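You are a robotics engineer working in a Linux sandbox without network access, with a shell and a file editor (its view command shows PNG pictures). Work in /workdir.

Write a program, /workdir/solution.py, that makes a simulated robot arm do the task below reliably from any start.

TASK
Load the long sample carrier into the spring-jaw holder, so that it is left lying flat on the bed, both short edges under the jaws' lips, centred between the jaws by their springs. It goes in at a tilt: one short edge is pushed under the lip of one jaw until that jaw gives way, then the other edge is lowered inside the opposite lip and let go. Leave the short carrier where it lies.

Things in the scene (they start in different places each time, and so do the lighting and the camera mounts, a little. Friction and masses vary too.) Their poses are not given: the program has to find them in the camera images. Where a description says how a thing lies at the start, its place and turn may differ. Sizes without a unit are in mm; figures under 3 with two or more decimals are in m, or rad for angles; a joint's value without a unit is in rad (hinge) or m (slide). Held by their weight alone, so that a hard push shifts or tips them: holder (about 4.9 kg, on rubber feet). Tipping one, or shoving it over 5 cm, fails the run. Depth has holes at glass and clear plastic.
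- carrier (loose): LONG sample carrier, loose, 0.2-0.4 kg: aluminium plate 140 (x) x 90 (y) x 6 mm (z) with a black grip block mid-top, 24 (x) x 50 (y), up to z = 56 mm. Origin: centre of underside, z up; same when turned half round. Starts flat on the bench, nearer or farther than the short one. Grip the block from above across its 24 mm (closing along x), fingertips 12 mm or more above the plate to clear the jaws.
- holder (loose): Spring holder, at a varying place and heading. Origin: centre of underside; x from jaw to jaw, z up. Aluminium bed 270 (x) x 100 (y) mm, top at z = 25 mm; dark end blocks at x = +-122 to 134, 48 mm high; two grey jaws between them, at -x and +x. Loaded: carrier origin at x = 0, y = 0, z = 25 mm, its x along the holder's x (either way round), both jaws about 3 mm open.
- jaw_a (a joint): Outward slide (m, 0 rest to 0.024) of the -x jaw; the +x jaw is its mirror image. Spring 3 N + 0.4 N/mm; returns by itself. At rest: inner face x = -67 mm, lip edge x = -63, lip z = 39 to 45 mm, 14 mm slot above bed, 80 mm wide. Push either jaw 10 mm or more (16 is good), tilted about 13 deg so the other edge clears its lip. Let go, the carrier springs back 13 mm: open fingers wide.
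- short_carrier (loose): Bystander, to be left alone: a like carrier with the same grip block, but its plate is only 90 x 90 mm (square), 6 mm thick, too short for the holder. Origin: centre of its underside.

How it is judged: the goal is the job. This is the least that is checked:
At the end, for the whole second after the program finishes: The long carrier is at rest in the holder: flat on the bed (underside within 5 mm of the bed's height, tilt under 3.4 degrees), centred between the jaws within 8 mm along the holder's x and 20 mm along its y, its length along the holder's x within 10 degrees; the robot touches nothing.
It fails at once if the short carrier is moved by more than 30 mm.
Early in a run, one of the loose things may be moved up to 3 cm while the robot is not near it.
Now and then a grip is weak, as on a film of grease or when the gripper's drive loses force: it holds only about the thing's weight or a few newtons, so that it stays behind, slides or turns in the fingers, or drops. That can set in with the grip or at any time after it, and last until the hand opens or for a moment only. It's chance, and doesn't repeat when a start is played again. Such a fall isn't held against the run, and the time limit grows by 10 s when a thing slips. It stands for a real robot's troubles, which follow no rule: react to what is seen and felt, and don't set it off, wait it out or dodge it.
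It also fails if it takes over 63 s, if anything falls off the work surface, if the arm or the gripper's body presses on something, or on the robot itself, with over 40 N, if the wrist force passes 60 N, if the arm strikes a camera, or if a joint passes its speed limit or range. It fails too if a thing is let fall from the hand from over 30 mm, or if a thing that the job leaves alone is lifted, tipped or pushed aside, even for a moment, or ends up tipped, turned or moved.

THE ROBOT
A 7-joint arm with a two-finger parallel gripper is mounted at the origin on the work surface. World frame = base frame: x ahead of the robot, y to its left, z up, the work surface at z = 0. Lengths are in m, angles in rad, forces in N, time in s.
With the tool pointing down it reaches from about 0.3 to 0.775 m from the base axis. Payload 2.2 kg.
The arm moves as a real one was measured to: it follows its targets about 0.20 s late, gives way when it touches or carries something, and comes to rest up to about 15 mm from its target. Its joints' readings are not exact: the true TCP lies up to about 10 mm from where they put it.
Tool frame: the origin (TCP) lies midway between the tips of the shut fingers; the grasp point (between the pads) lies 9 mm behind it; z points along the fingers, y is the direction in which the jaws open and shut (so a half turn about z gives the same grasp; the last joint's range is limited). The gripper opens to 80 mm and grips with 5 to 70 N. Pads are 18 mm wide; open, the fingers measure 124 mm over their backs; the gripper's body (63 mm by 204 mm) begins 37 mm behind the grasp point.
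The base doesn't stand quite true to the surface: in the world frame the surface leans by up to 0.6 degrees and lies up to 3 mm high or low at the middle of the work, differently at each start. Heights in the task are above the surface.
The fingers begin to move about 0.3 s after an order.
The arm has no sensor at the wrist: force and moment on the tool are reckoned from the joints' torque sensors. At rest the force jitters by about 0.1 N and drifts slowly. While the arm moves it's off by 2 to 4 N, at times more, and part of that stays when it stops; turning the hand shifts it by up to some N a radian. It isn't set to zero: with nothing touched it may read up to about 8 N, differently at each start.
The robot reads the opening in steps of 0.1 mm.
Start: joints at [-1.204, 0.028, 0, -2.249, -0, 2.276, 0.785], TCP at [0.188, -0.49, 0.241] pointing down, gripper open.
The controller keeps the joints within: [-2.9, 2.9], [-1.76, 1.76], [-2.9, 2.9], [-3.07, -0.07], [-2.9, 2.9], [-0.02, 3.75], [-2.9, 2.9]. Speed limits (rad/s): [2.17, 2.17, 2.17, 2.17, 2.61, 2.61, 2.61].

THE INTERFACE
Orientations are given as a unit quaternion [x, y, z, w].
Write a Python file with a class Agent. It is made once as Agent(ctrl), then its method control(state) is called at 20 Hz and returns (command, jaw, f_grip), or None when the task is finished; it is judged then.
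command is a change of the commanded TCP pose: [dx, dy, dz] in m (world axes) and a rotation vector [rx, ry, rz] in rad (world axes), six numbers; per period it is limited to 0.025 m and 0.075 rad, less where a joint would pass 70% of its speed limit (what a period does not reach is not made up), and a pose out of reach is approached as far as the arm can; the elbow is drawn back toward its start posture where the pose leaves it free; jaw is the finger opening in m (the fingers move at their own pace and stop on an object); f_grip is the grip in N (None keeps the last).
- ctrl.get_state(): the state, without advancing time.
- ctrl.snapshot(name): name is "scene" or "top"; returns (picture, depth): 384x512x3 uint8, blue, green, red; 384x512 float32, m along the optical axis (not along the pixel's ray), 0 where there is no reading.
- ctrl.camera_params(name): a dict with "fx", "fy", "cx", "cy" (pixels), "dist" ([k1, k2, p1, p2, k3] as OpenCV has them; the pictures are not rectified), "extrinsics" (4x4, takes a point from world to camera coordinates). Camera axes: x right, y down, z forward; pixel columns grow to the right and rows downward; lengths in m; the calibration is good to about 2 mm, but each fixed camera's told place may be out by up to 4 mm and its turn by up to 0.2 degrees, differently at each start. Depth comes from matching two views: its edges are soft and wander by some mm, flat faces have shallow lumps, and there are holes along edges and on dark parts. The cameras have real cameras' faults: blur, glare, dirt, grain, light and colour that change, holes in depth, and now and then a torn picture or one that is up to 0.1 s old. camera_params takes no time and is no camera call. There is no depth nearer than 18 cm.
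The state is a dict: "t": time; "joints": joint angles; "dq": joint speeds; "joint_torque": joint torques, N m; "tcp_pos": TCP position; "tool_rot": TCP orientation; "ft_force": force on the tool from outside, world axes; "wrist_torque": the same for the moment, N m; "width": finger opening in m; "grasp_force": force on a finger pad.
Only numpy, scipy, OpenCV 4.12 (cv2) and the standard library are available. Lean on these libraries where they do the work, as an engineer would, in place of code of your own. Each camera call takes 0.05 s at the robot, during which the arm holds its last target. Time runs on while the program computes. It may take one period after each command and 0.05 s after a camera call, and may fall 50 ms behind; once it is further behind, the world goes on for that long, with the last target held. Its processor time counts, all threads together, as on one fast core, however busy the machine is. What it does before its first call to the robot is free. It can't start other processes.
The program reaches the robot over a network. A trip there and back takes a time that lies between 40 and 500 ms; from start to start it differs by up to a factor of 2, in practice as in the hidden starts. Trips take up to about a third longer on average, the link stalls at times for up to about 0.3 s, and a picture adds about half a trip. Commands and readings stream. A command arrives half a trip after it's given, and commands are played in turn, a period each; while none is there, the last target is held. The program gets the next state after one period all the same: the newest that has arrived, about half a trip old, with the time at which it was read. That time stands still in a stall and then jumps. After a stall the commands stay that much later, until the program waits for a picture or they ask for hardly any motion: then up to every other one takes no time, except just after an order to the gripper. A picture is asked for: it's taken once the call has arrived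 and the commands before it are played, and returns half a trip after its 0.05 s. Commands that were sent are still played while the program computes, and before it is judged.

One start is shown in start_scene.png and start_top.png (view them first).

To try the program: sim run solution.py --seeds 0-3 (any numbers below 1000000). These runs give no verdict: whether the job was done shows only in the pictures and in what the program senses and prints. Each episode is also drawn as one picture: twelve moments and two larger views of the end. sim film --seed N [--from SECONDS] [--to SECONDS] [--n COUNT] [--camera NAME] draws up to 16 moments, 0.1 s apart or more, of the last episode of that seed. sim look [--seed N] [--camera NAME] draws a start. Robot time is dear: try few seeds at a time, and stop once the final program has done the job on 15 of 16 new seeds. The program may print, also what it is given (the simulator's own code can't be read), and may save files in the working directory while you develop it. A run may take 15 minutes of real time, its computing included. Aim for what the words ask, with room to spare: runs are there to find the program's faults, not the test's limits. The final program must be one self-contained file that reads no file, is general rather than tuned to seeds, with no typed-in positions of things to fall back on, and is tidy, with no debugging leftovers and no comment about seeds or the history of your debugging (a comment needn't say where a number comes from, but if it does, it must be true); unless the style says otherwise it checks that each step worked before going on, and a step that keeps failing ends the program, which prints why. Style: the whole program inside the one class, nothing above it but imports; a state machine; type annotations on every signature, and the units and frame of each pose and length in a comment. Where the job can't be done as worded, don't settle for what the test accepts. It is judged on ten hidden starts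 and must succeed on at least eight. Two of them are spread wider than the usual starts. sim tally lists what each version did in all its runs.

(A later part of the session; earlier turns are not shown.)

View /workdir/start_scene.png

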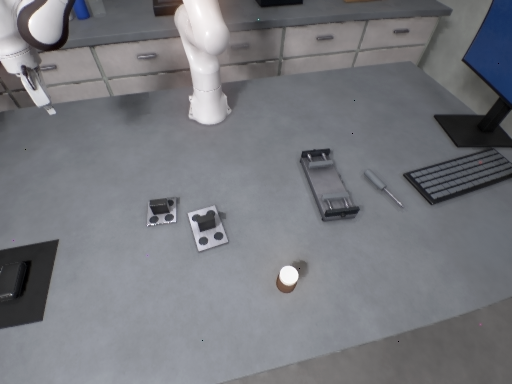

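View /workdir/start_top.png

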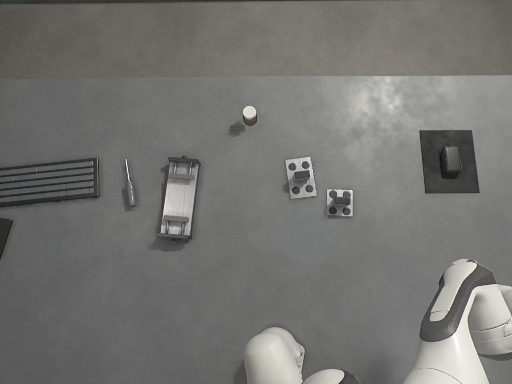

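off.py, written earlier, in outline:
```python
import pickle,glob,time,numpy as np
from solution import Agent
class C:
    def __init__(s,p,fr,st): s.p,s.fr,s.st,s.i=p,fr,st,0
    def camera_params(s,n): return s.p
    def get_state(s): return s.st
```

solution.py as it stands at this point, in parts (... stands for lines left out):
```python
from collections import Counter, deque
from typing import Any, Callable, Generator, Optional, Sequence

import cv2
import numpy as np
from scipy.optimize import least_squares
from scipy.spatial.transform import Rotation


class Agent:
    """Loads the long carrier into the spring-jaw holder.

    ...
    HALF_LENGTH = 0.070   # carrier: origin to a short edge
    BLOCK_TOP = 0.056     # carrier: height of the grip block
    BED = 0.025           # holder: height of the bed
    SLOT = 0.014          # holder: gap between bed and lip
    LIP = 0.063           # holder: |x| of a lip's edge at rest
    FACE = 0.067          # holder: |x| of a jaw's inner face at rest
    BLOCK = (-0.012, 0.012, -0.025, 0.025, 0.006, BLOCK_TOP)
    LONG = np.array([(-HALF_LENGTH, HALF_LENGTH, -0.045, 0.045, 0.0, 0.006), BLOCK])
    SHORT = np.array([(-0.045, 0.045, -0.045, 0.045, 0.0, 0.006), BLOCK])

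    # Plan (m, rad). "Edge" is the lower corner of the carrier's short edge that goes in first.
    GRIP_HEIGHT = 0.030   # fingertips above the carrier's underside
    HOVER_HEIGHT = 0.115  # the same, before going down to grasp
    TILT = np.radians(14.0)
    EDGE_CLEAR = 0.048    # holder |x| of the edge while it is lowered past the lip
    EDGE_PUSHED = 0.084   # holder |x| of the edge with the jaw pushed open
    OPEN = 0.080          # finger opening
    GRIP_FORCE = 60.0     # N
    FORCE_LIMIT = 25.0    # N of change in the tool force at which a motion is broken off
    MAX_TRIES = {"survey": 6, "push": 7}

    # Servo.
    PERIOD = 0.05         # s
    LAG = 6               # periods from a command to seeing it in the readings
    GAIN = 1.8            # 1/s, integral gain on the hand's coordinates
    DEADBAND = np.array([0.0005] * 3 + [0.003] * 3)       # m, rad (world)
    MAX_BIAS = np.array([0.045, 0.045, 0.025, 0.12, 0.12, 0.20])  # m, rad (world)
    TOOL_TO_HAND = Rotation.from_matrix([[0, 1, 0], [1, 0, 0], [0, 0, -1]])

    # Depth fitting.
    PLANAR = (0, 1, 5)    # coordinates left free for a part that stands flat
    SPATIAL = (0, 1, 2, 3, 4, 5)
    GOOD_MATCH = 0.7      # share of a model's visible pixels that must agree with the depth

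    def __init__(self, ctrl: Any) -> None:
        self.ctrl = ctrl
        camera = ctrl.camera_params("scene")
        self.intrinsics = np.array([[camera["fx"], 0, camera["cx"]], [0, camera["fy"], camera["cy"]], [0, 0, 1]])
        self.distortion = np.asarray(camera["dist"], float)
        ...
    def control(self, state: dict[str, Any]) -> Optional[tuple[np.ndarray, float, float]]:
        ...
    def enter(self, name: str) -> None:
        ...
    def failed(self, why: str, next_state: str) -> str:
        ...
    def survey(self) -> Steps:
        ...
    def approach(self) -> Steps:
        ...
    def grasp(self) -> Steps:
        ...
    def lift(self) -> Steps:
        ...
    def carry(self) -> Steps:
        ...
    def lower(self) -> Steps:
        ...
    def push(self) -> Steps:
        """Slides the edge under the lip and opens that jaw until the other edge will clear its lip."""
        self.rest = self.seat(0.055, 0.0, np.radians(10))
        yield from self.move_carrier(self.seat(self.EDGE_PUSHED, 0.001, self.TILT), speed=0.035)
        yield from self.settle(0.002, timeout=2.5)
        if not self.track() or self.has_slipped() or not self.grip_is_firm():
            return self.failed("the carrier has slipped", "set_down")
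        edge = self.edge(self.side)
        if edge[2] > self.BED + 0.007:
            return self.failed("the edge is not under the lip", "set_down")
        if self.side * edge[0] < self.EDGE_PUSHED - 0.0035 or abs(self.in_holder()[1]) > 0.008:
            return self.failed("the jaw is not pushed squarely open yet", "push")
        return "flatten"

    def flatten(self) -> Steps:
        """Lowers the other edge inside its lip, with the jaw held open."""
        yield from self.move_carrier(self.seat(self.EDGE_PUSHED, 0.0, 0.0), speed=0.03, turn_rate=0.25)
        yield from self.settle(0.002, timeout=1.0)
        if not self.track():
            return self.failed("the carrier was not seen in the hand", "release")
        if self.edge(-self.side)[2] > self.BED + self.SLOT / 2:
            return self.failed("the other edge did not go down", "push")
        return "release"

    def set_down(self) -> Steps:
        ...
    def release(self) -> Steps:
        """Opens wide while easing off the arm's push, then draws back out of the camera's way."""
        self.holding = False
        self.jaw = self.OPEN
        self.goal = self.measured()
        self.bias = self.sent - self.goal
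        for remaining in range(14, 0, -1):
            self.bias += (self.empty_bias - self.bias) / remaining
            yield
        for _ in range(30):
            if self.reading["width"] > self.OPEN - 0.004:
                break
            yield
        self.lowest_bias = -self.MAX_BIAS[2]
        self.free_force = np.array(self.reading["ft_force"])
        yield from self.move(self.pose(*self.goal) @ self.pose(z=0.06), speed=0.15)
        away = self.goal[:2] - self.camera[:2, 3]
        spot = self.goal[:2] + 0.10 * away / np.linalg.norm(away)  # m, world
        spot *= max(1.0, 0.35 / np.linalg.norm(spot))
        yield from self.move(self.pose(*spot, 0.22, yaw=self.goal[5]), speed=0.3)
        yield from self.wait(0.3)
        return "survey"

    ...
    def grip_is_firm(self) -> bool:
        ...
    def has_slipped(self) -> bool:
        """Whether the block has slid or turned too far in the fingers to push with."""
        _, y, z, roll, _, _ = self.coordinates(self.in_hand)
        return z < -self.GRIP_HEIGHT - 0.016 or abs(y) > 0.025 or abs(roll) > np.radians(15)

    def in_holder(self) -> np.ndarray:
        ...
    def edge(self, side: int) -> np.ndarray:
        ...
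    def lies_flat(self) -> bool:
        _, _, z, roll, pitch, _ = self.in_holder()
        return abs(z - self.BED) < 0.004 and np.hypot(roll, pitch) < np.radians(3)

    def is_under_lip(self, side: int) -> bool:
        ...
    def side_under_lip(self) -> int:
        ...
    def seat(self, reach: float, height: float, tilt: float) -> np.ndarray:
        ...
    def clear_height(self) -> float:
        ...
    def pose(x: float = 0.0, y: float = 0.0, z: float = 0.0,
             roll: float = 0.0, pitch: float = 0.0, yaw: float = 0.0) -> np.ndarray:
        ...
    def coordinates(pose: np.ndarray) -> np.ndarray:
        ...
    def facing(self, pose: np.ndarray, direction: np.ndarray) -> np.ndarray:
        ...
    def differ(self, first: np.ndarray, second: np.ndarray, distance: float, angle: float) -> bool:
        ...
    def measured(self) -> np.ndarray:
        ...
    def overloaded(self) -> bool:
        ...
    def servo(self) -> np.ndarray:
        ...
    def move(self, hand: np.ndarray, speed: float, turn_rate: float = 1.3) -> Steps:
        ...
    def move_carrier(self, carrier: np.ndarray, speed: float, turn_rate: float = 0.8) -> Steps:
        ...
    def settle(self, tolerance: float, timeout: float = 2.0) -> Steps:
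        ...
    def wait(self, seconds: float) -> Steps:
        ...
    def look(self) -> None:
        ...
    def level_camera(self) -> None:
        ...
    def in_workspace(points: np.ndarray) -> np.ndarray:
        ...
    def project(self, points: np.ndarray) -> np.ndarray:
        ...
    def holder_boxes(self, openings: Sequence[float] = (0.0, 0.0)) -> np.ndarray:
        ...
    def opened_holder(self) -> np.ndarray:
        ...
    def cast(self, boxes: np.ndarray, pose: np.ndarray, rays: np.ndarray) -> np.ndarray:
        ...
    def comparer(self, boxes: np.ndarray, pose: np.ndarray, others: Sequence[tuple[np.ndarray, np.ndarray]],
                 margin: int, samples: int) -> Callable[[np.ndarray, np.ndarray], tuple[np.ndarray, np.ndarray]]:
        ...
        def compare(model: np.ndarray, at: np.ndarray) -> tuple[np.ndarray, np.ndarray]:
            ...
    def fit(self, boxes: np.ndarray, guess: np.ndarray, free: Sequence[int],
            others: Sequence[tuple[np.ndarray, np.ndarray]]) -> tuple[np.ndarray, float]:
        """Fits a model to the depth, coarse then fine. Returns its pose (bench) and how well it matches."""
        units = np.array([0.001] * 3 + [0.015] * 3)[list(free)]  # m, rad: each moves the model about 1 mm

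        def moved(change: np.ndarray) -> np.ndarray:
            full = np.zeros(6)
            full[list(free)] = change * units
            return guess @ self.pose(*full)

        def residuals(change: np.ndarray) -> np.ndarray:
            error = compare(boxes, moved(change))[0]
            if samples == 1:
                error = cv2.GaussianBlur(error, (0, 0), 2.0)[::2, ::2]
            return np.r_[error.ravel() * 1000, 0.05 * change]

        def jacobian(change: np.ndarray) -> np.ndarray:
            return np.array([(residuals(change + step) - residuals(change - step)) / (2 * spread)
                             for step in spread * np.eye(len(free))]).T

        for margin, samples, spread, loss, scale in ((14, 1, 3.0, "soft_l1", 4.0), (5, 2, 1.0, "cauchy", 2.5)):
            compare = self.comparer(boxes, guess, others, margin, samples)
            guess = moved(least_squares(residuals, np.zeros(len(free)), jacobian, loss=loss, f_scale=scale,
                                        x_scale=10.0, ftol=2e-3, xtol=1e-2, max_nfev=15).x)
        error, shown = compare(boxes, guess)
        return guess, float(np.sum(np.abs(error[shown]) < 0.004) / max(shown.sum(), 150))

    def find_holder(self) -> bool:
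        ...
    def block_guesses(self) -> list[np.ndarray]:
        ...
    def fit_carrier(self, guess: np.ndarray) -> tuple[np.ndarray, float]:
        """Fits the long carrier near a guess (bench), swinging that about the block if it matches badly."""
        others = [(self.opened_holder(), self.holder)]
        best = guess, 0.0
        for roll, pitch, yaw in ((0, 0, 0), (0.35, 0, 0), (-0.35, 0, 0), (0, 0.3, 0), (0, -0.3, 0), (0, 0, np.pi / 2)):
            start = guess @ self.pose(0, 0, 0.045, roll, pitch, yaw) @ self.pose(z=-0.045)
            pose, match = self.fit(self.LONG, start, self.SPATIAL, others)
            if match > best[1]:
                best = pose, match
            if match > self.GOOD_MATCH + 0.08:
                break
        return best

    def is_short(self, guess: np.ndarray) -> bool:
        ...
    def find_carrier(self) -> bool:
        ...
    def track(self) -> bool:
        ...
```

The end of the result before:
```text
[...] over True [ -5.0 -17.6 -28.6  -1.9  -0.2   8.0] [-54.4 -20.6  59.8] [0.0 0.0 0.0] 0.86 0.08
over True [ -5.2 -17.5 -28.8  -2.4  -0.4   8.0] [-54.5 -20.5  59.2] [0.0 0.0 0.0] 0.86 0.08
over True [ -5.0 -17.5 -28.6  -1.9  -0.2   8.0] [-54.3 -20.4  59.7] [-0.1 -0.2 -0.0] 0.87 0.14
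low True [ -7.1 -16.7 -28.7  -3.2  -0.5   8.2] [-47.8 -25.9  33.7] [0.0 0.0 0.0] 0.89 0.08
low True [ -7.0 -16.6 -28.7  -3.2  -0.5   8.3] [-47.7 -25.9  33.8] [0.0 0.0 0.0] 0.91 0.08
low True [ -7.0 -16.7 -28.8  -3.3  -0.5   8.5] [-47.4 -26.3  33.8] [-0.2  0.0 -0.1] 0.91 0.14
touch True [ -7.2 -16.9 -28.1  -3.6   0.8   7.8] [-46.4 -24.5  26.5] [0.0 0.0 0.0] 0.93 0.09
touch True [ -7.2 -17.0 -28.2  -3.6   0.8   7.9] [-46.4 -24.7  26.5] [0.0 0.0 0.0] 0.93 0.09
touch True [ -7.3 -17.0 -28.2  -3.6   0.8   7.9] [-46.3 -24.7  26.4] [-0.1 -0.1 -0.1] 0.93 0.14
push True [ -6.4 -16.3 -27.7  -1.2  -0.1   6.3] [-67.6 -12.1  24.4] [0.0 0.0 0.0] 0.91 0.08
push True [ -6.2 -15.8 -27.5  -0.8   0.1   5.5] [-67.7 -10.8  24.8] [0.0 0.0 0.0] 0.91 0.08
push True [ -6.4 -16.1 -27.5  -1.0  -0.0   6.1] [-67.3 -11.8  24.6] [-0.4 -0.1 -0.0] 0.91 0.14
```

```bash
cd /workdir; cat > wrap.txt <<'E'

import pickle, time
np.set_printoptions(suppress=True,linewidth=200,precision=1,floatmode='fixed')
K=np.r_[[1000]*3,[57.3]*3]
Base=Agent
class Agent(Base):
    def __init__(s,c):
        s.log=[];s.pics=[];s.fn='/workdir/data/r_%d.pkl'%(time.time()*1000);print(s.fn);super().__init__(c)
    def enter(s,n):
        print('%5.1f -> %-8s'%(s.reading['t'],n),'err',(s.measured()-s.goal)*K,'bias',s.bias*K,'dF',s.reading['ft_force']-s.free_force,'w %.1f g %.0f'%(s.reading['width']*1e3,s.reading['grasp_force']));super().enter(n)
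    def look(s):
        super().look();s.pics.append((s.state,s.reading,s.depth,s.holder,s.carrier,s.in_hand))
    def fit_carrier(s,g):
        r=super().fit_carrier(g);s.m=r[1];return r
    def find_carrier(s):
        r=super().find_carrier();print('      found',r,s.coordinates(s.carrier)*K,'holder',s.coordinates(s.holder)*K);return r
    def track(s):
        r=super().track();print('      track %.2f'%s.m,'inhand',s.coordinates(s.in_hand)*K,'inholder',s.in_holder()*K,'edge',s.edge(s.side)*1e3);return r
    def control(s,st):
        r=super().control(st);s.log.append((s.state,st,s.goal,s.bias.copy(),s.measured()))
        if r is None: pickle.dump((s.log,s.pics,s.ctrl.camera_params('scene')),open(s.fn,'wb'))
        return r
E
cat solution.py wrap.txt > dev.py; sim run dev.py --seeds 0-3
```

```text
seed 0: ran (32.72 s, 1.24 s of it while the program computed)
  peaks (forces smoothed over 0.04 s; joint_speed as a share of its limit): {'wrist_N': 11.83, 'joint_speed': 0.41}
  printed:
    /workdir/data/r_1799215151874.pkl
      0.0 -> survey   err [0.0 0.0 0.0 0.0 0.0 0.0] bias [0.0 0.0 0.0 0.0 0.0 0.0] dF [0.0 0.0 0.0] w 80.5 g 0
          found True [611.8 -17.6   0.1  -0.1   0.4  39.9] holder [606.9 191.5   0.0   0.0   0.0 -26.1]
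      0.3 -> approach err [-0.0 -0.0  0.0  0.0 -0.0  0.0] bias [0.0 0.0 0.0 0.0 0.0 0.0] dF [-0.0 -0.1  0.1] w 80.5 g 0
      6.9 -> grasp    err [ -6.4 -12.6  -0.3  -0.9   0.5  -0.2] bias [ 3.8 -1.2  0.3  0.6  0.6  0.7] dF [ -1.8 -11.8   0.3] w 79.9 g 0
     10.1 -> lift     err [ 2.5 -0.1  0.4  0.2 -0.0  0.2] bias [ 3.4 -0.0 -1.3  0.1 -0.7  0.5] dF [-0.7 -0.3  1.3] w 23.7 g 60
          track 0.92 inhand [ -2.9   1.3 -31.3   1.0  -0.3  -0.4] inholder [ 100.0 -170.6   79.0    0.6   -0.1   66.8] edge [  72.5 -234.9   78.9]
     11.8 -> carry    err [ 3.0 -0.6 -4.7 -0.3 -0.2  0.1] bias [-5.5 -0.0  7.3  0.4 -0.3  0.5] dF [ 2.8  1.0 -4.4] w 23.7 g 60
          track 0.88 inhand [ -9.2 -10.7 -30.7  -1.3  -0.1  -0.2] inholder [ 15.5 -11.0  83.7  -2.1 -14.3   0.2] edge [-52.4 -11.2  66.5]
     15.7 -> lower    err [ 1.7  0.2 -0.4  0.2 -0.6 -0.0] bias [ 7.8 -0.6  4.1 -0.6 -1.0 -0.4] dF [-4.7  3.2 -3.8] w 23.7 g 60
          track 0.95 inhand [ -9.2 -11.9 -30.7  -1.9  -0.2  -0.5] inholder [ 20.5  -1.1  41.8  -0.5 -14.3  -0.2] edge [-47.4  -0.8  24.5]
     18.1 -> push     err [ 0.5 -0.0 -1.1 -0.0 -0.1  0.2] bias [ 8.1  2.9  1.5  1.0 -0.7 -0.7] dF [0.1 0.7 1.1] w 23.7 g 60
          track 0.91 inhand [ -6.8 -12.3 -30.2  -1.8  -0.4  -0.9] inholder [-11.9  -0.7  43.0   0.6 -14.6  -0.7] edge [-79.7   0.1  25.3]
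    22.9 s, push: the jaw is not pushed squarely open yet
     22.9 -> push     err [ 1.3 -1.2 -0.9  0.4 -0.5 -0.2] bias [-23.2   6.4   6.0  -0.9   1.1   0.1] dF [10.6 -1.9 -1.2] w 23.7 g 60
          track 0.90 inhand [ -6.8 -12.1 -29.9  -0.9  -0.4  -0.9] inholder [-14.8  -0.5  43.1   1.2 -14.3  -0.5] edge [-82.6   0.1  25.8]
     24.0 -> flatten  err [ 0.8 -1.3 -0.1  0.3 -0.3 -0.5] bias [-24.5   7.7   6.2  -1.2   1.5   0.4] dF [10.8 -4.2 -1.5] w 23.7 g 60
          track 0.95 inhand [ -7.2  -9.3 -31.3  -0.5  -0.2   0.0] inholder [-13.7   3.3  26.1   0.3  -0.0   1.0] edge [-83.7   2.1  26.1]
     27.4 -> release  err [ 0.8  0.2  2.5 -0.2 -0.2  0.0] bias [-15.3  18.9  -2.5   0.0   3.6   1.1] dF [ 6.1 -7.9  3.3] w 23.7 g 60
     30.5 -> survey   err [17.8  9.5 -3.6  1.5 -0.3  1.2] bias [ 6.5 -0.0 -0.6  0.1 -0.7  0.5] dF [-1.0 -0.5 -0.0] w 79.9 g 0
          found True [606.8 194.4  25.1   0.6   0.1 -25.8] holder [607.0 191.4   0.0   0.0   0.0 -26.1]
    Loaded: x -1.4 mm, y 2.6 mm, 0.1 mm above the bed, tilt 0.6 deg, turn 0.3 deg
     31.0 -> done     err [10.4  5.5 -5.3  1.0  0.1  1.0] bias [ 4.9 -0.8 -0.4 -0.0 -0.7  0.4] dF [-0.4 -0.9  1.1] w 79.9 g 0
seed 1: ran (30.22 s, 1.18 s of it while the program computed)
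  peaks (forces smoothed over 0.04 s; joint_speed as a share of its limit): {'wrist_N': 12.83, 'joint_speed': 0.33}
  printed:
    /workdir/data/r_1799215151981.pkl
      0.0 -> survey   err [0.0 0.0 0.0 0.0 0.0 0.0] bias [0.0 0.0 0.0 0.0 0.0 0.0] dF [0.0 0.0 0.0] w 80.5 g 0
          found True [ 590.2 -301.1   -0.2    0.1   -0.1   10.4] holder [556.7 129.3   0.0   0.0   0.0  24.1]
      0.3 -> approach err [-0.0 -0.0  0.0  0.0 -0.0 -0.0] bias [0.0 0.0 0.0 0.0 0.0 0.0] dF [-0.1  0.1  0.0] w 80.5 g 0
      5.4 -> grasp    err [-0.4 -3.0 -1.0 -1.1  0.5  0.7] bias [ 2.4 -5.1 -0.1 -0.1  0.8  1.0] dF [-3.9  8.7  1.6] w 79.9 g 0
      8.7 -> lift     err [ 1.4 -0.8  0.3  0.2  0.1  0.2] bias [ 4.4 -3.1 -1.3  0.1 -0.7  0.5] dF [-1.4 -1.2  3.7] w 23.7 g 60
          track 0.86 inhand [ -1.9   0.8 -33.0   0.9  -1.1  -0.3] inholder [-143.8 -409.8   74.3    0.8   -1.4  -13.9] edge [-211.8 -393.0   72.5]
     10.4 -> carry    err [ 4.5 -2.7 -7.7 -0.3 -0.3  0.1] bias [-3.0  0.7  7.3  0.4 -0.3  0.5] dF [ 1.1 -2.3 -5.4] w 23.7 g 60
          track 0.91 inhand [ -8.0  -3.7 -28.6  -0.3   0.6  -0.8] inholder [ 12.0  -4.4  88.9  -0.8 -12.1  -0.5] edge [-56.4  -3.7  74.3]
     14.3 -> lower    err [-0.8 -0.4  1.0  0.3  0.2  0.0] bias [-1.5 -1.4 10.6 -0.9 -0.9 -0.1] dF [-2.0 -1.6 -5.2] w 23.7 g 60
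          track 0.96 inhand [ -9.4  -5.5 -28.2  -1.7   0.8  -0.4] inholder [ 19.8  -2.0  42.5  -1.8 -13.8   0.5] edge [-48.2  -2.6  25.9]
     17.1 -> push     err [ 1.2  0.6 -0.5 -0.2  0.0  0.1] bias [ 9.2  3.5  4.6  0.1 -1.3  0.3] dF [-1.1 -1.3  1.2] w 23.7 g 60
          track 0.96 inhand [ -7.8  -5.3 -27.4  -1.5   0.5  -1.1] inholder [-12.6   0.1  44.1   0.3 -15.1  -0.5] edge [-80.2   0.7  25.9]
    20.9 s, push: the jaw is not pushed squarely open yet
     20.9 -> push     err [ 1.6  0.6 -0.0 -0.1 -0.8  0.3] bias [-21.7  -6.1   5.2   0.2   1.8   0.2] dF [10.7  0.5 -0.4] w 23.7 g 60
          track 0.93 inhand [ -7.8  -5.3 -27.7  -1.3   0.4  -1.3] inholder [-14.5   0.5  43.2   0.2 -14.5  -0.3] edge [-82.2   0.9  25.6]
     21.9 -> flatten  err [ 1.0  1.0  0.5 -0.1 -0.5 -0.1] bias [-22.7  -6.4   5.1   0.2   2.3   0.2] dF [11.6  2.6  0.5] w 23.7 g 60
          track 0.99 inhand [ -6.8  -3.7 -29.4  -1.9   0.6  -0.6] inholder [-13.3   4.0  27.1  -0.3   0.2   0.5] edge [-83.3   3.4  27.3]
     24.9 -> release  err [-1.2  1.9  3.7  0.2  0.1 -0.2] bias [-13.9  -9.3   0.6  -0.7   3.4   0.2] dF [8.5 4.0 3.0] w 23.7 g 60
     27.9 -> survey   err [21.0  3.2 -6.5  1.0 -1.3  1.3] bias [ 5.9 -3.6 -0.7  0.2 -0.7  0.5] dF [-0.1  1.3  0.2] w 79.9 g 0
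          found True [554.0 132.1  25.2  -0.2   0.6  23.7] holder [556.8 129.5   0.0   0.0   0.0  24.2]
    Loaded: x -1.5 mm, y 3.5 mm, 0.2 mm above the bed, tilt 0.7 deg, turn -0.5 deg
     28.4 -> done     err [10.5  0.2 -4.9  0.9 -1.0  1.0] bias [ 4.0 -3.9 -0.1  0.1 -0.6  0.4] dF [ 1.1 -0.5  0.7] w 79.9 g 0
seed 2: ran (28.76 s, 1.5 s of it while the program computed)
  peaks (forces smoothed over 0.04 s; joint_speed as a share of its limit): {'wrist_N': 11.6, 'joint_speed': 0.38}
  printed:
    /workdir/data/r_1799215151864.pkl
      0.0 -> survey   err [0.0 0.0 0.0 0.0 0.0 0.0] bias [0.0 0.0 0.0 0.0 0.0 0.0] dF [0.0 0.0 0.0] w 80.5 g 0
          found True [584.8 -56.1  -0.0  -0.0   0.1  -8.4] holder [452.1 255.2   0.0   0.0   0.0 -22.5]
      0.3 -> approach err [-0.0  0.0  0.0 -0.0  0.0 -0.0] bias [0.0 0.0 0.0 0.0 0.0 0.0] dF [-0.1 -0.2 -0.2] w 80.5 g 0
      5.4 -> grasp    err [ 0.9 -2.6 -1.1 -0.9 -0.4  0.6] bias [ 3.7 -3.6 -0.5 -0.7  0.6  1.1] dF [-3.6  2.6  0.9] w 79.9 g 0
      8.6 -> lift     err [ 2.5 -0.6  0.3 -0.1 -0.0  0.2] bias [ 3.2 -0.5 -1.5  0.4 -0.4  0.4] dF [-0.3 -2.4  0.4] w 23.7 g 60
          track 0.76 inhand [ -9.2   1.7 -32.2   1.2   0.2   0.2] inholder [ 234.9 -268.4   74.9    1.0    0.0   13.8] edge [ 166.9 -285.1   74.9]
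     10.4 -> carry    err [ 4.0 -1.1 -7.9 -0.2 -0.3  0.1] bias [-4.4  0.3  5.6  0.4  0.1  0.4] dF [ 2.6 -1.8 -4.6] w 23.7 g 60
          track 0.87 inhand [ -9.2  -6.4 -29.9  -0.6   0.6   0.0] inholder [ 19.0  -8.7  88.3  -1.6 -13.5  -0.1] edge [-49.0  -8.6  72.0]
     14.6 -> lower    err [-0.5 -0.6  1.0  0.2  0.1  0.1] bias [ 5.6  1.4  6.2 -0.6 -1.1 -0.2] dF [ 1.1 -0.8 -2.9] w 23.7 g 60
          track 0.94 inhand [ -7.8  -7.1 -30.5  -1.0  -0.4  -1.3] inholder [ 22.7  -0.3  43.9  -0.2 -15.3  -1.1] edge [-44.8   1.0  25.4]
     17.0 -> push     err [ 1.2  0.1  1.1 -0.2 -0.3  0.3] bias [ 7.1  4.7  3.4  0.6 -1.2 -0.2] dF [ 0.1 -1.2  0.0] w 23.7 g 60
          track 0.88 inhand [ -7.8  -6.9 -30.1  -0.2  -0.1  -0.1] inholder [-15.2   0.0  42.6   0.7 -13.9   0.5] edge [-83.2  -0.5  25.7]
     20.8 -> flatten  err [ 0.7 -0.6 -0.7  0.3 -0.2 -0.7] bias [-25.6   3.8   2.2   0.3   1.3   0.4] dF [11.9 -3.0 -0.5] w 23.7 g 60
          track 0.92 inhand [ -9.3  -5.8 -31.2   0.3   0.6  -0.6] inholder [-15.3   0.2  26.7   0.4   0.6  -0.3] edge [-85.3   0.5  27.5]
     23.8 -> release  err [-0.1 -0.8  2.7 -0.2  0.0  0.2] bias [-17.5  17.3  -0.6  -0.5   2.7   1.2] dF [ 6.9 -7.9  3.2] w 23.7 g 60
     26.7 -> survey   err [15.0  7.0 -3.7  0.8 -0.9  1.7] bias [ 6.0 -0.8 -1.0  0.4 -0.3  0.4] dF [-0.1 -0.1 -0.8] w 79.9 g 0
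          found True [461.5 282.3  25.1   0.4  -0.2 -22.7] holder [461.7 282.2   0.0   0.0   0.0 -21.9]
    Loaded: x -0.2 mm, y 0.0 mm, 0.1 mm above the bed, tilt 0.4 deg, turn -0.8 deg
     27.1 -> done     err [10.9  2.2 -5.0  0.4 -0.8  1.5] bias [ 4.7 -1.3 -0.7  0.4 -0.3  0.3] dF [ 0.2  0.4 -1.1] w 79.9 g 0
seed 3: ran (29.41 s, 1.0 s of it while the program computed)
  peaks (forces smoothed over 0.04 s; joint_speed as a share of its limit): {'wrist_N': 13.2, 'joint_speed': 0.34}
  printed:
    /workdir/data/r_1799215151864.pkl
      0.0 -> survey   err [0.0 0.0 0.0 0.0 0.0 0.0] bias [0.0 0.0 0.0 0.0 0.0 0.0] dF [0.0 0.0 0.0] w 80.5 g 0
          found True [ 619.6 -307.5   -0.1   -0.0    0.2  -12.8] holder [611.8  84.2   0.0   0.0   0.0   4.5]
      0.3 -> approach err [-0.0 -0.0  0.0  0.0 -0.0  0.0] bias [0.0 0.0 0.0 0.0 0.0 0.0] dF [-0.1  0.1  0.0] w 80.5 g 0
      5.1 -> grasp    err [ 0.5 -3.0 -1.4 -1.1 -0.0  0.7] bias [ 3.1 -4.6 -0.2 -0.2  0.6  1.0] dF [-2.1 -0.7 -1.2] w 79.9 g 0
      8.5 -> lift     err [ 2.0 -1.1  0.5 -0.0 -0.1  0.2] bias [ 4.0 -2.5 -1.4  0.4 -0.7  0.5] dF [-2.1 -0.1  0.6] w 23.7 g 60
          track 0.92 inhand [ -3.5   0.7 -31.6   0.1   0.1   0.3] inholder [ -21.9 -392.2   80.9   -0.2   -0.2  -16.8] edge [ -88.9 -372.0   80.6]
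     10.4 -> carry    err [ 3.9 -2.3 -2.5 -0.3 -0.4  0.1] bias [-4.3  1.6  8.8  0.5  0.1  0.5] dF [ 0.4 -1.4 -4.1] w 23.7 g 60
          track 0.91 inhand [ -5.9  -3.7 -29.8  -1.2   0.9   0.7] inholder [ 16.8  -4.4  86.4  -1.5 -13.1   0.6] edge [-51.4  -5.1  70.5]
     14.2 -> lower    err [-0.3 -0.1  0.3 -0.1  0.1  0.1] bias [-3.5 -1.4  9.5 -0.9 -1.1 -0.1] dF [-0.4  0.7 -2.3] w 23.7 g 60
          track 0.95 inhand [ -7.3  -4.3 -29.9  -0.6   0.1  -0.6] inholder [ 19.8  -0.2  43.2   1.0 -15.0  -2.1] edge [-47.7   2.3  25.1]
     16.9 -> push     err [ 1.1  0.4  0.7  0.0 -0.3 -0.7] bias [ 8.1  3.1  2.4  0.8 -1.0 -0.5] dF [-2.1 -2.4  0.1] w 23.7 g 60
          track 0.93 inhand [ -6.2  -4.5 -28.8  -1.3   0.1  -0.4] inholder [-14.5   1.2  43.0  -0.5 -14.4   0.1] edge [-82.4   1.1  25.6]
     21.2 -> flatten  err [ 0.4  1.4 -1.2  0.2 -0.3 -0.2] bias [-24.8  -4.8   3.1  -0.1   2.9   0.1] dF [11.6  0.7 -1.1] w 23.7 g 60
          track 0.98 inhand [ -6.2  -2.5 -29.7   0.2   0.6   0.1] inholder [-14.1  -0.9  29.1   1.2   0.7   0.3] edge [-84.0  -1.2  29.9]
     24.3 -> release  err [ 0.4 -2.8  4.9 -0.3  0.2 -0.2] bias [-16.8   0.6  -1.6   1.2   3.7   0.3] dF [ 8.8 -1.4  3.8] w 23.7 g 60
     27.3 -> survey   err [17.7  1.1 -1.4  0.9 -1.3  1.4] bias [ 6.1 -3.2 -0.8  0.4 -0.7  0.5] dF [ 0.4 -1.2 -0.8] w 79.9 g 0
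          found True [611.2  83.0  28.1   0.0  -2.3   4.9] holder [611.7  84.1   0.0   0.0   0.0   4.6]
    Loaded: x -0.6 mm, y -1.1 mm, 3.1 mm above the bed, tilt 2.3 deg, turn 0.3 deg
     27.6 -> done     err [11.2 -0.5 -4.9  0.8 -0.7  1.2] bias [ 4.6 -3.2 -0.7  0.3 -0.6  0.4] dF [ 1.3 -1.1 -0.4] w 79.9 g 0
seed 0 drawn, picture: /workdir/pics/film_14_0.png
seed 1 drawn, picture: /workdir/pics/film_14_1.png
seed 2 drawn, picture: /workdir/pics/film_14_2.png
seed 3 drawn, picture: /workdir/pics/film_14_3.png
4 run
```

```bash
cd /workdir; cat > an3.py <<'E'
from off import *
import cv2,sys
rows=[]
for f in sorted(glob.glob('data/r_*.pkl'))[-4:]:
    log,pics,ps=pickle.load(open(f,'rb'));c=C(ps,None,log[0][1]);a=Agent(c);r=[]
    for i,(st,rd,dep,H,Cr,ih) in enumerate(pics):
        c.fr=[(0,dep)]*3;c.st=rd;a.look()
        if st in('lift','carry','push','flatten') and len(r)<4:
            a.holder=H;a.in_hand=ih;a.track();e,sh=a.comparer(a.LONG,a.carrier,[(a.opened_holder(),a.holder)],5,2)(a.LONG,a.carrier)
            er=cv2.erode(sh.astype(np.uint8),cv2.getStructuringElement(cv2.MORPH_CROSS,(3,3)))>0
            print(st,sh.sum(),round((abs(e[sh])<.004).mean(),2),er.sum(),round((abs(e[er])<.004).mean(),2))
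            g=np.clip(128+e*10000,0,255).astype(np.uint8);im=np.dstack([g,g,g]);im[sh,0]//=2;im[e==0]=0;r.append(cv2.resize(im,(350,350),interpolation=0))
    rows.append(np.hstack(r))
cv2.imwrite('o.png',np.vstack(rows))
E
python3 an3.py
```

View /workdir/o.png

View /workdir/pics/film_14_3.png

```text
lift 955 0.92 803 0.98
carry 805 0.91 664 0.97
push 670 0.93 531 0.98
flatten 592 0.98 472 0.99
lift 901 0.92 761 0.98
carry 730 0.88 595 0.95
push 628 0.91 501 0.98
push 634 0.9 507 0.96
lift 846 0.86 675 0.96
carry 875 0.91 726 0.98
push 752 0.96 629 0.99
push 764 0.93 643 0.98
```

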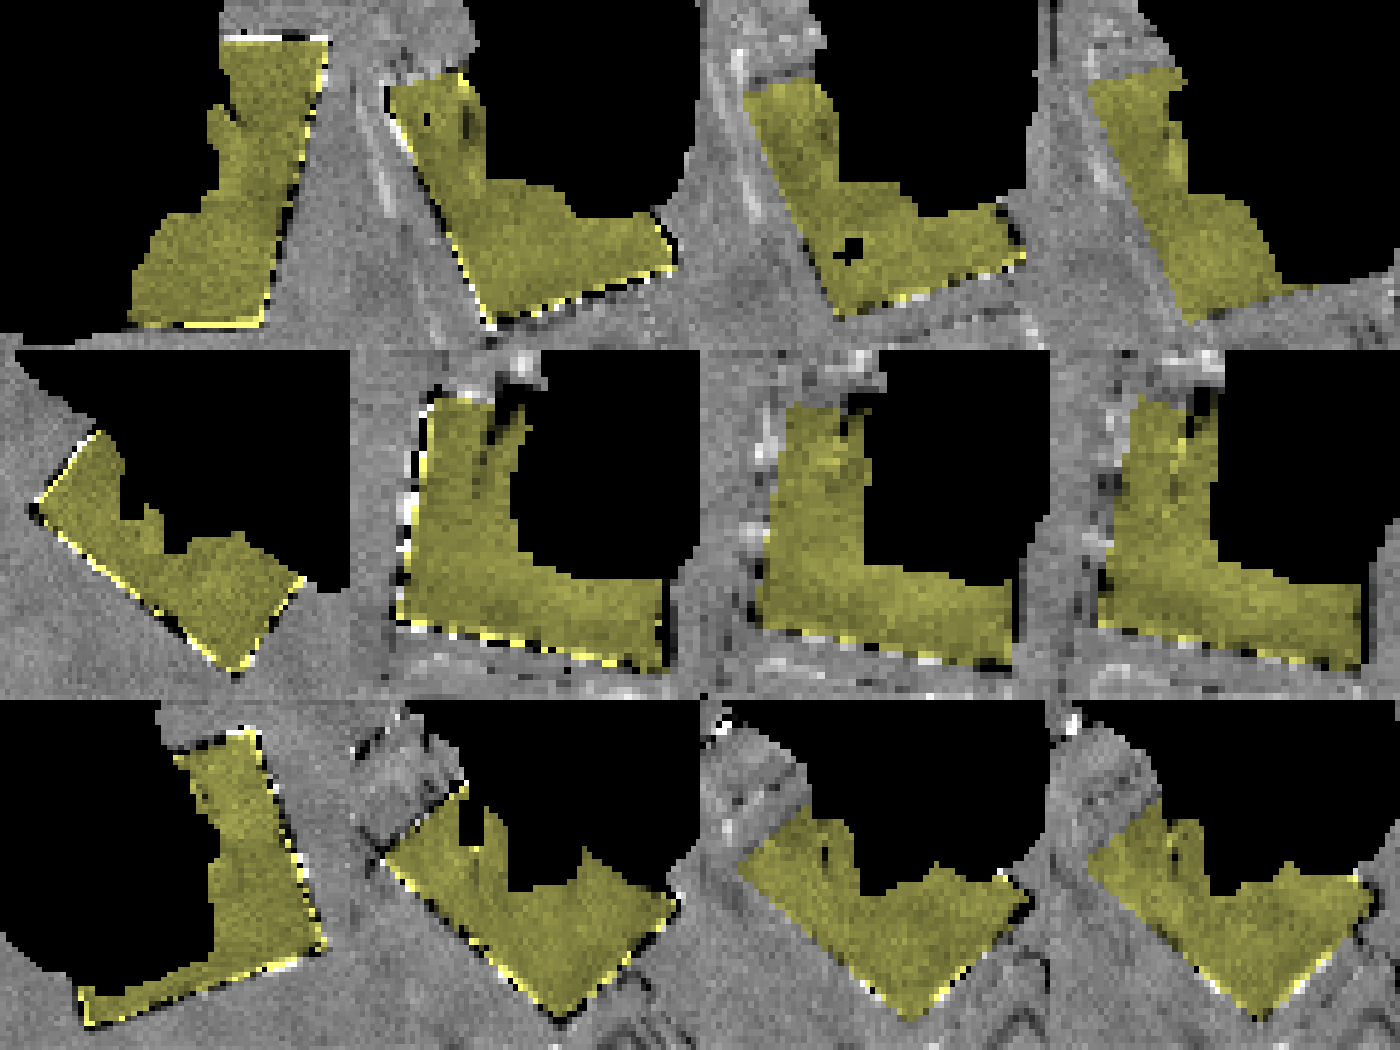

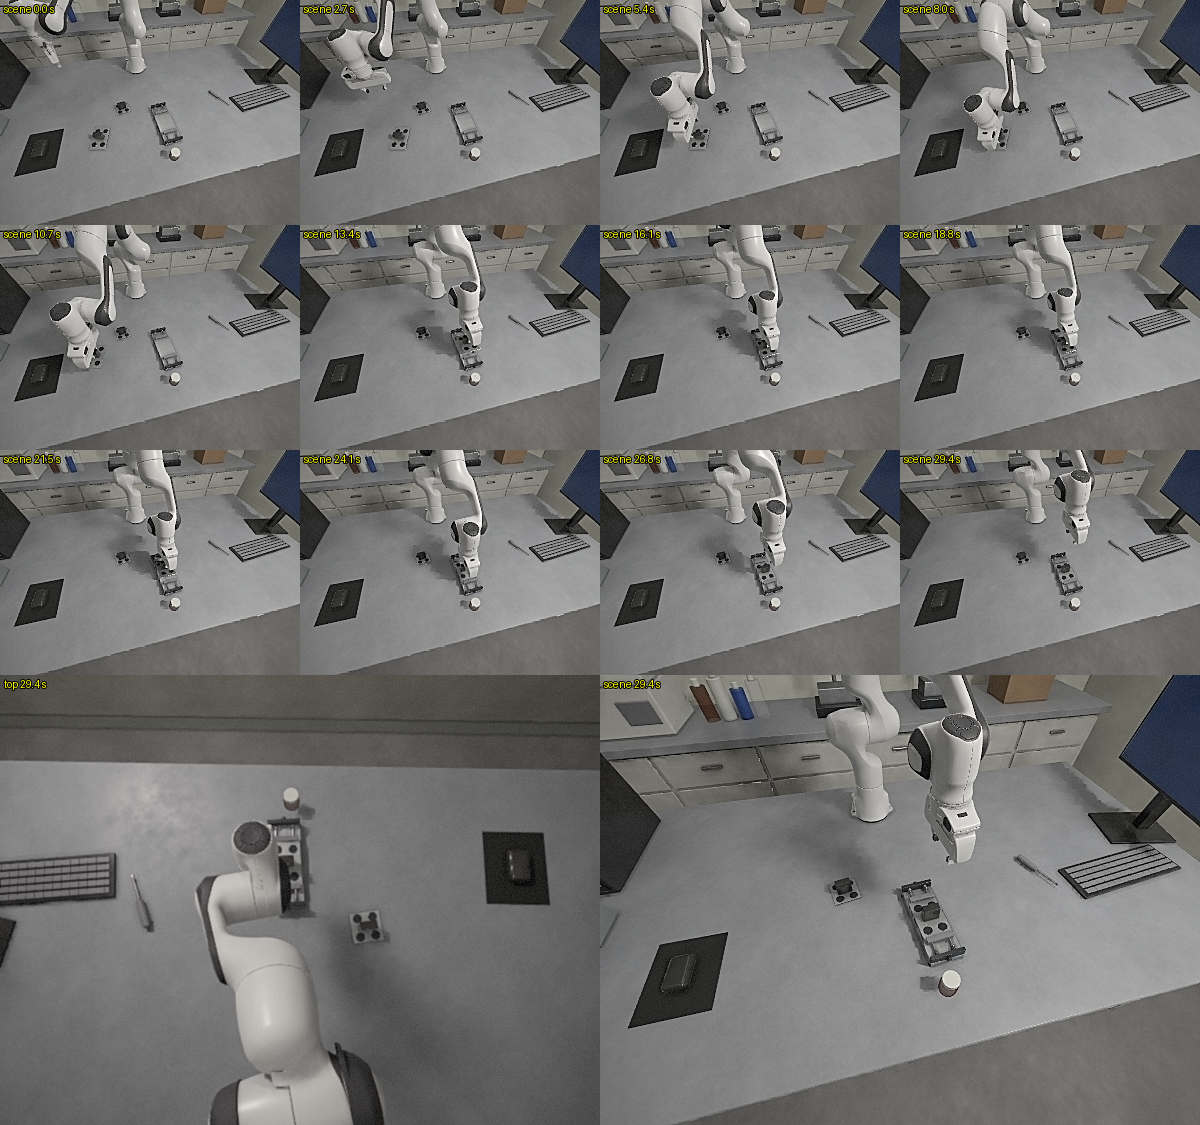

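```bash
cd /workdir; cat > ed.py <<'E'
s=open('solution.py').read()
def rep(a,b):
    global s
    assert s.count(a)==1,a
    s=s.replace(a,b)
rep("EDGE_PUSHED = 0.084 ","EDGE_PUSHED = 0.085 ")
rep("self.EDGE_PUSHED - 0.0035","self.EDGE_PUSHED - 0.005")
rep("GOOD_MATCH = 0.7  ","GOOD_MATCH = 0.75 ")
rep("self.GOOD_MATCH + 0.08:","0.9:")
rep("""        return guess, float(np.sum(np.abs(error[shown]) < 0.004) / max(shown.sum(), 150))""",
"""        inside = error[binary_erosion(shown)]  # the outline's depth is unreliable
        return guess, float(np.sum(np.abs(inside) < 0.004) / max(inside.size, 100))""")
rep("from scipy.optimize","from scipy.ndimage import binary_erosion\nfrom scipy.optimize")
rep("""inside its lip, with the jaw held open.\"\"\"
""","""inside its lip, with the jaw held open, and presses the plate home.\"\"\"
""")
rep("""        yield from self.settle(0.002, timeout=1.0)
        if not self.track():
""","""        # Friction on a jaw's face can hold an edge up, so the soft arm is aimed below the bed.
        self.lowest_bias = self.bias[2] = self.empty_bias[2]
        yield from self.move_carrier(self.seat(self.EDGE_PUSHED, -self.PRESS, 0.0), speed=0.04)
        yield from self.wait(0.6)
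        if not self.track():
""")
rep("""    OPEN = 0.080 ""","""    PRESS = 0.013         # how far below the bed the carrier is aimed to press it home
    OPEN = 0.080 """)
rep("""        for remaining in range(14, 0, -1):
            self.bias += (self.empty_bias - self.bias) / remaining
            yield
""","""        for remaining in range(16, 0, -1):
            easing = np.s_[:2] if remaining > 7 else np.s_[:]  # keep pressing down until the fingers part
            self.bias[easing] += (self.empty_bias - self.bias)[easing] / remaining
            yield
""")
rep("""        return abs(z - self.BED) < 0.004 and np.hypot(roll, pitch) < np.radians(3)""","""        return abs(z - self.BED) < 0.0025 and np.hypot(roll, pitch) < np.radians(2)""")
rep("""return "flatten" if self.lies_flat() else "push\"""","""return "flatten" if self.is_under_lip(-self.side) else "push\"""")
rep("abs(y) > 0.025 or","abs(y) > 0.028 or")
open('solution.py','w').write(s)
E
python3 ed.py; sed -i "s/time.time()\*1000/time.time()*1e6/" wrap.txt; cat solution.py wrap.txt > dev.py; sim run dev.py --seeds 3-10 > run2.txt; grep -v -e 'track' -e '->' run2.txt; grep -B1 -e '-> release' run2.txt
```

```text
seed 3: ran (30.2 s, 1.87 s of it while the program computed)
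  peaks (forces smoothed over 0.04 s; joint_speed as a share of its limit): {'wrist_N': 13.05, 'joint_speed': 0.33}
  printed:
    /workdir/data/r_1799215238055169.pkl
          found True [ 619.6 -307.5   -0.1   -0.0    0.2  -12.8] holder [611.8  84.2   0.0   0.0   0.0   4.5]
          found True [610.7  83.0  25.2   0.0   0.2   4.3] holder [611.8  84.1   0.0   0.0   0.0   4.5]
    Loaded: x -1.1 mm, y -1.0 mm, 0.2 mm above the bed, tilt 0.2 deg, turn -0.2 deg
seed 4: ran (30.96 s, 1.27 s of it while the program computed)
  peaks (forces smoothed over 0.04 s; joint_speed as a share of its limit): {'wrist_N': 13.39, 'joint_speed': 0.27}
  printed:
    /workdir/data/r_1799215238016718.pkl
          found True [ 649.7 -173.2    0.2    0.1    0.3  -11.9] holder [700.1 145.1   0.0   0.0   0.0 -22.5]
          found True [700.6 148.4  25.5   0.4  -0.2 -21.8] holder [700.0 145.1   0.0   0.0   0.0 -22.5]
    Loaded: x -0.7 mm, y 3.3 mm, 0.5 mm above the bed, tilt 0.4 deg, turn 0.7 deg
seed 5: ran (31.82 s, 1.43 s of it while the program computed)
  peaks (forces smoothed over 0.04 s; joint_speed as a share of its limit): {'wrist_N': 14.59, 'joint_speed': 0.31}
  printed:
    /workdir/data/r_1799215237943501.pkl
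          found True [484.4 -99.2  -0.3   0.2  -0.2 -16.8] holder [629.4  89.2   0.0   0.0   0.0 -11.4]
          found True [628.0  90.8  25.4   0.1  -0.0 -11.4] holder [629.4  89.2   0.0   0.0   0.0 -11.4]
    Loaded: x -1.7 mm, y 1.3 mm, 0.4 mm above the bed, tilt 0.1 deg, turn 0.0 deg
seed 6: ran (31.53 s, 1.61 s of it while the program computed)
  peaks (forces smoothed over 0.04 s; joint_speed as a share of its limit): {'wrist_N': 13.69, 'joint_speed': 0.33}
  printed:
    /workdir/data/r_1799215238035658.pkl
          found True [ 543.2 -153.2    0.2    0.4    0.2  -21.1] holder [643.5  78.3   0.0   0.0   0.0  -6.7]
          found True [642.8  79.0  25.1  -0.1  -0.3  -6.6] holder [643.4  78.5   0.0   0.0   0.0  -6.7]
    Loaded: x -0.6 mm, y 0.4 mm, 0.1 mm above the bed, tilt 0.3 deg, turn 0.1 deg
seed 7: ran (31.28 s, 1.61 s of it while the program computed)
  peaks (forces smoothed over 0.04 s; joint_speed as a share of its limit): {'wrist_N': 12.45, 'joint_speed': 0.41}
  printed:
    /workdir/data/r_1799215263357699.pkl
          found True [641.0 -76.0   0.1  -0.0   0.2  24.8] holder [563.5 221.1   0.0   0.0   0.0 -15.0]
          found True [585.7 231.4  25.4  -0.6   0.1 -15.2] holder [586.7 228.8   0.0   0.0   0.0 -14.8]
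    Loaded: x -1.6 mm, y 2.2 mm, 0.4 mm above the bed, tilt 0.6 deg, turn -0.3 deg
seed 8: ran (33.46 s, 1.74 s of it while the program computed)
  peaks (forces smoothed over 0.04 s; joint_speed as a share of its limit): {'wrist_N': 13.39, 'joint_speed': 0.36}
  printed:
    /workdir/data/r_1799215264184393.pkl
          found True [ 360.1 -263.0   -0.1    0.1    0.2  -24.3] holder [508.8 255.6   0.0   0.0   0.0  15.3]
          found True [507.0 256.2  25.5   0.1   0.1  15.2] holder [509.2 255.8   0.0   0.0   0.0  15.3]
    Loaded: x -2.1 mm, y 0.9 mm, 0.5 mm above the bed, tilt 0.1 deg, turn -0.0 deg
seed 9: ran (31.02 s, 1.65 s of it while the program computed)
  peaks (forces smoothed over 0.04 s; joint_speed as a share of its limit): {'wrist_N': 13.8, 'joint_speed': 0.3}
  printed:
    /workdir/data/r_1799215265233955.pkl
          found True [565.7 -85.3   0.0   0.6  -0.1  24.2] holder [610.2 155.8   0.0   0.0   0.0  14.7]
          found True [608.9 155.9  25.0  -0.4  -0.1  14.5] holder [610.2 155.8   0.0   0.0   0.0  14.7]
    Loaded: x -1.3 mm, y 0.4 mm, 0.0 mm above the bed, tilt 0.4 deg, turn -0.3 deg
seed 10: ran (30.1 s, 1.34 s of it while the program computed)
  peaks (forces smoothed over 0.04 s; joint_speed as a share of its limit): {'wrist_N': 12.9, 'joint_speed': 0.3}
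  printed:
    /workdir/data/r_1799215265496253.pkl
          found True [ 643.4 -172.3    0.1    0.1    0.1   -2.7] holder [623.3 114.9   0.0   0.0   0.0 -19.2]
          found True [609.3 126.9  25.2   0.1  -0.4 -19.2] holder [609.3 125.2   0.0   0.0   0.0 -19.3]
    Loaded: x -0.6 mm, y 1.5 mm, 0.2 mm above the bed, tilt 0.4 deg, turn 0.1 deg
seed 3 drawn, picture: /workdir/pics/film_22_3.png
seed 4 drawn, picture: /workdir/pics/film_22_4.png
seed 5 drawn, picture: /workdir/pics/film_22_5.png
seed 6 drawn, picture: /workdir/pics/film_22_6.png
seed 7 drawn, picture: /workdir/pics/film_22_7.png
seed 8 drawn, picture: /workdir/pics/film_22_8.png
seed 9 drawn, picture: /workdir/pics/film_22_9.png
seed 10 drawn, picture: /workdir/pics/film_22_10.png
8 run
          track 0.99 inhand [ -5.4  -3.0 -29.7  -0.8   0.5   0.1] inholder [-13.8  -1.3  25.8   0.1   0.7  -0.1] edge [-83.8  -1.2  26.7]
     24.6 -> release  err [ 0.7 -2.5 14.4 -0.3  0.4 -0.2] bias [-17.9   4.0  -0.7   1.4   3.6  -0.4] dF [ 8.3 -2.3  8.6] w 23.7 g 60
--
          track 1.00 inhand [-12.3  -3.9 -29.5  -1.0   0.5  -0.6] inholder [-13.7   3.2  25.3  -0.9   0.2   0.1] edge [-83.7   3.1  25.6]
     25.7 -> release  err [ 2.2 -0.8 16.1 -0.1  0.0 -0.2] bias [-13.7  20.8  -1.7   0.8   3.8   0.8] dF [ 7.4 -8.3  8.9] w 23.7 g 60
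--
          track 0.98 inhand [ -6.8   1.2 -30.8   0.1   1.3  -0.7] inholder [-14.7   0.3  25.7  -0.2   0.5   0.6] edge [-84.7  -0.4  26.4]
     26.5 -> release  err [ 0.9 -1.6 15.7 -0.2  0.4  0.2] bias [-18.0  14.2  -1.0   0.7   3.9   1.2] dF [12.4 -6.9  9.4] w 23.7 g 60
--
          track 0.99 inhand [ -5.7   0.7 -31.6   1.7   0.2  -0.5] inholder [-12.7   0.6  26.3   1.5   0.1   0.4] edge [-82.7   0.2  26.4]
     25.8 -> release  err [ 1.9 -1.8 14.5 -0.2  0.3 -0.2] bias [-17.3  10.3  -2.1   1.1   3.9   0.9] dF [ 7.9 -5.3  9.0] w 23.7 g 60
--
          track 0.98 inhand [ -8.3  -8.5 -31.6  -3.3  -0.1  -0.1] inholder [-12.3   2.0  26.2  -0.7   0.5  -0.1] edge [-82.3   2.1  26.8]
     25.8 -> release  err [ 1.7  0.3 15.6 -0.3  0.1 -0.3] bias [-18.3  16.4  -1.1   0.6   3.9   0.8] dF [ 9.2 -7.1 10.4] w 23.7 g 60
--
          track 0.99 inhand [ -4.0  -2.2 -28.8  -0.3  -0.4  -0.7] inholder [-11.4   0.8  25.8   0.3   0.2   0.3] edge [-81.4   0.5  26.1]
     27.8 -> release  err [ 2.4 -1.0 14.7 -0.2  0.2 -0.1] bias [-20.2   2.0  -2.9   1.1   3.8   1.0] dF [ 9.0 -1.8  9.0] w 23.7 g 60
--
          track 0.99 inhand [ -7.7  -2.8 -29.3  -1.2   0.4   0.7] inholder [-13.4   1.3  25.5   0.3   0.3   0.3] edge [-83.4   0.9  25.8]
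     25.4 -> release  err [ 1.1 -0.7 15.0  0.2  0.2 -0.1] bias [-16.6  -4.3  -2.0   0.3   3.7  -0.3] dF [8.4 2.6 9.3] w 23.7 g 60
--
          track 1.00 inhand [ -5.7  -5.2 -31.1  -2.0  -0.7   0.4] inholder [-13.5   0.3  26.3  -0.6   0.6   0.4] edge [-83.5  -0.2  27.0]
     24.6 -> release  err [ 1.3 -1.9 14.8 -0.3  0.2 -0.3] bias [-16.5  18.6  -1.3   0.8   4.0   0.7] dF [  7.1 -10.0   9.0] w 23.7 g 60
```

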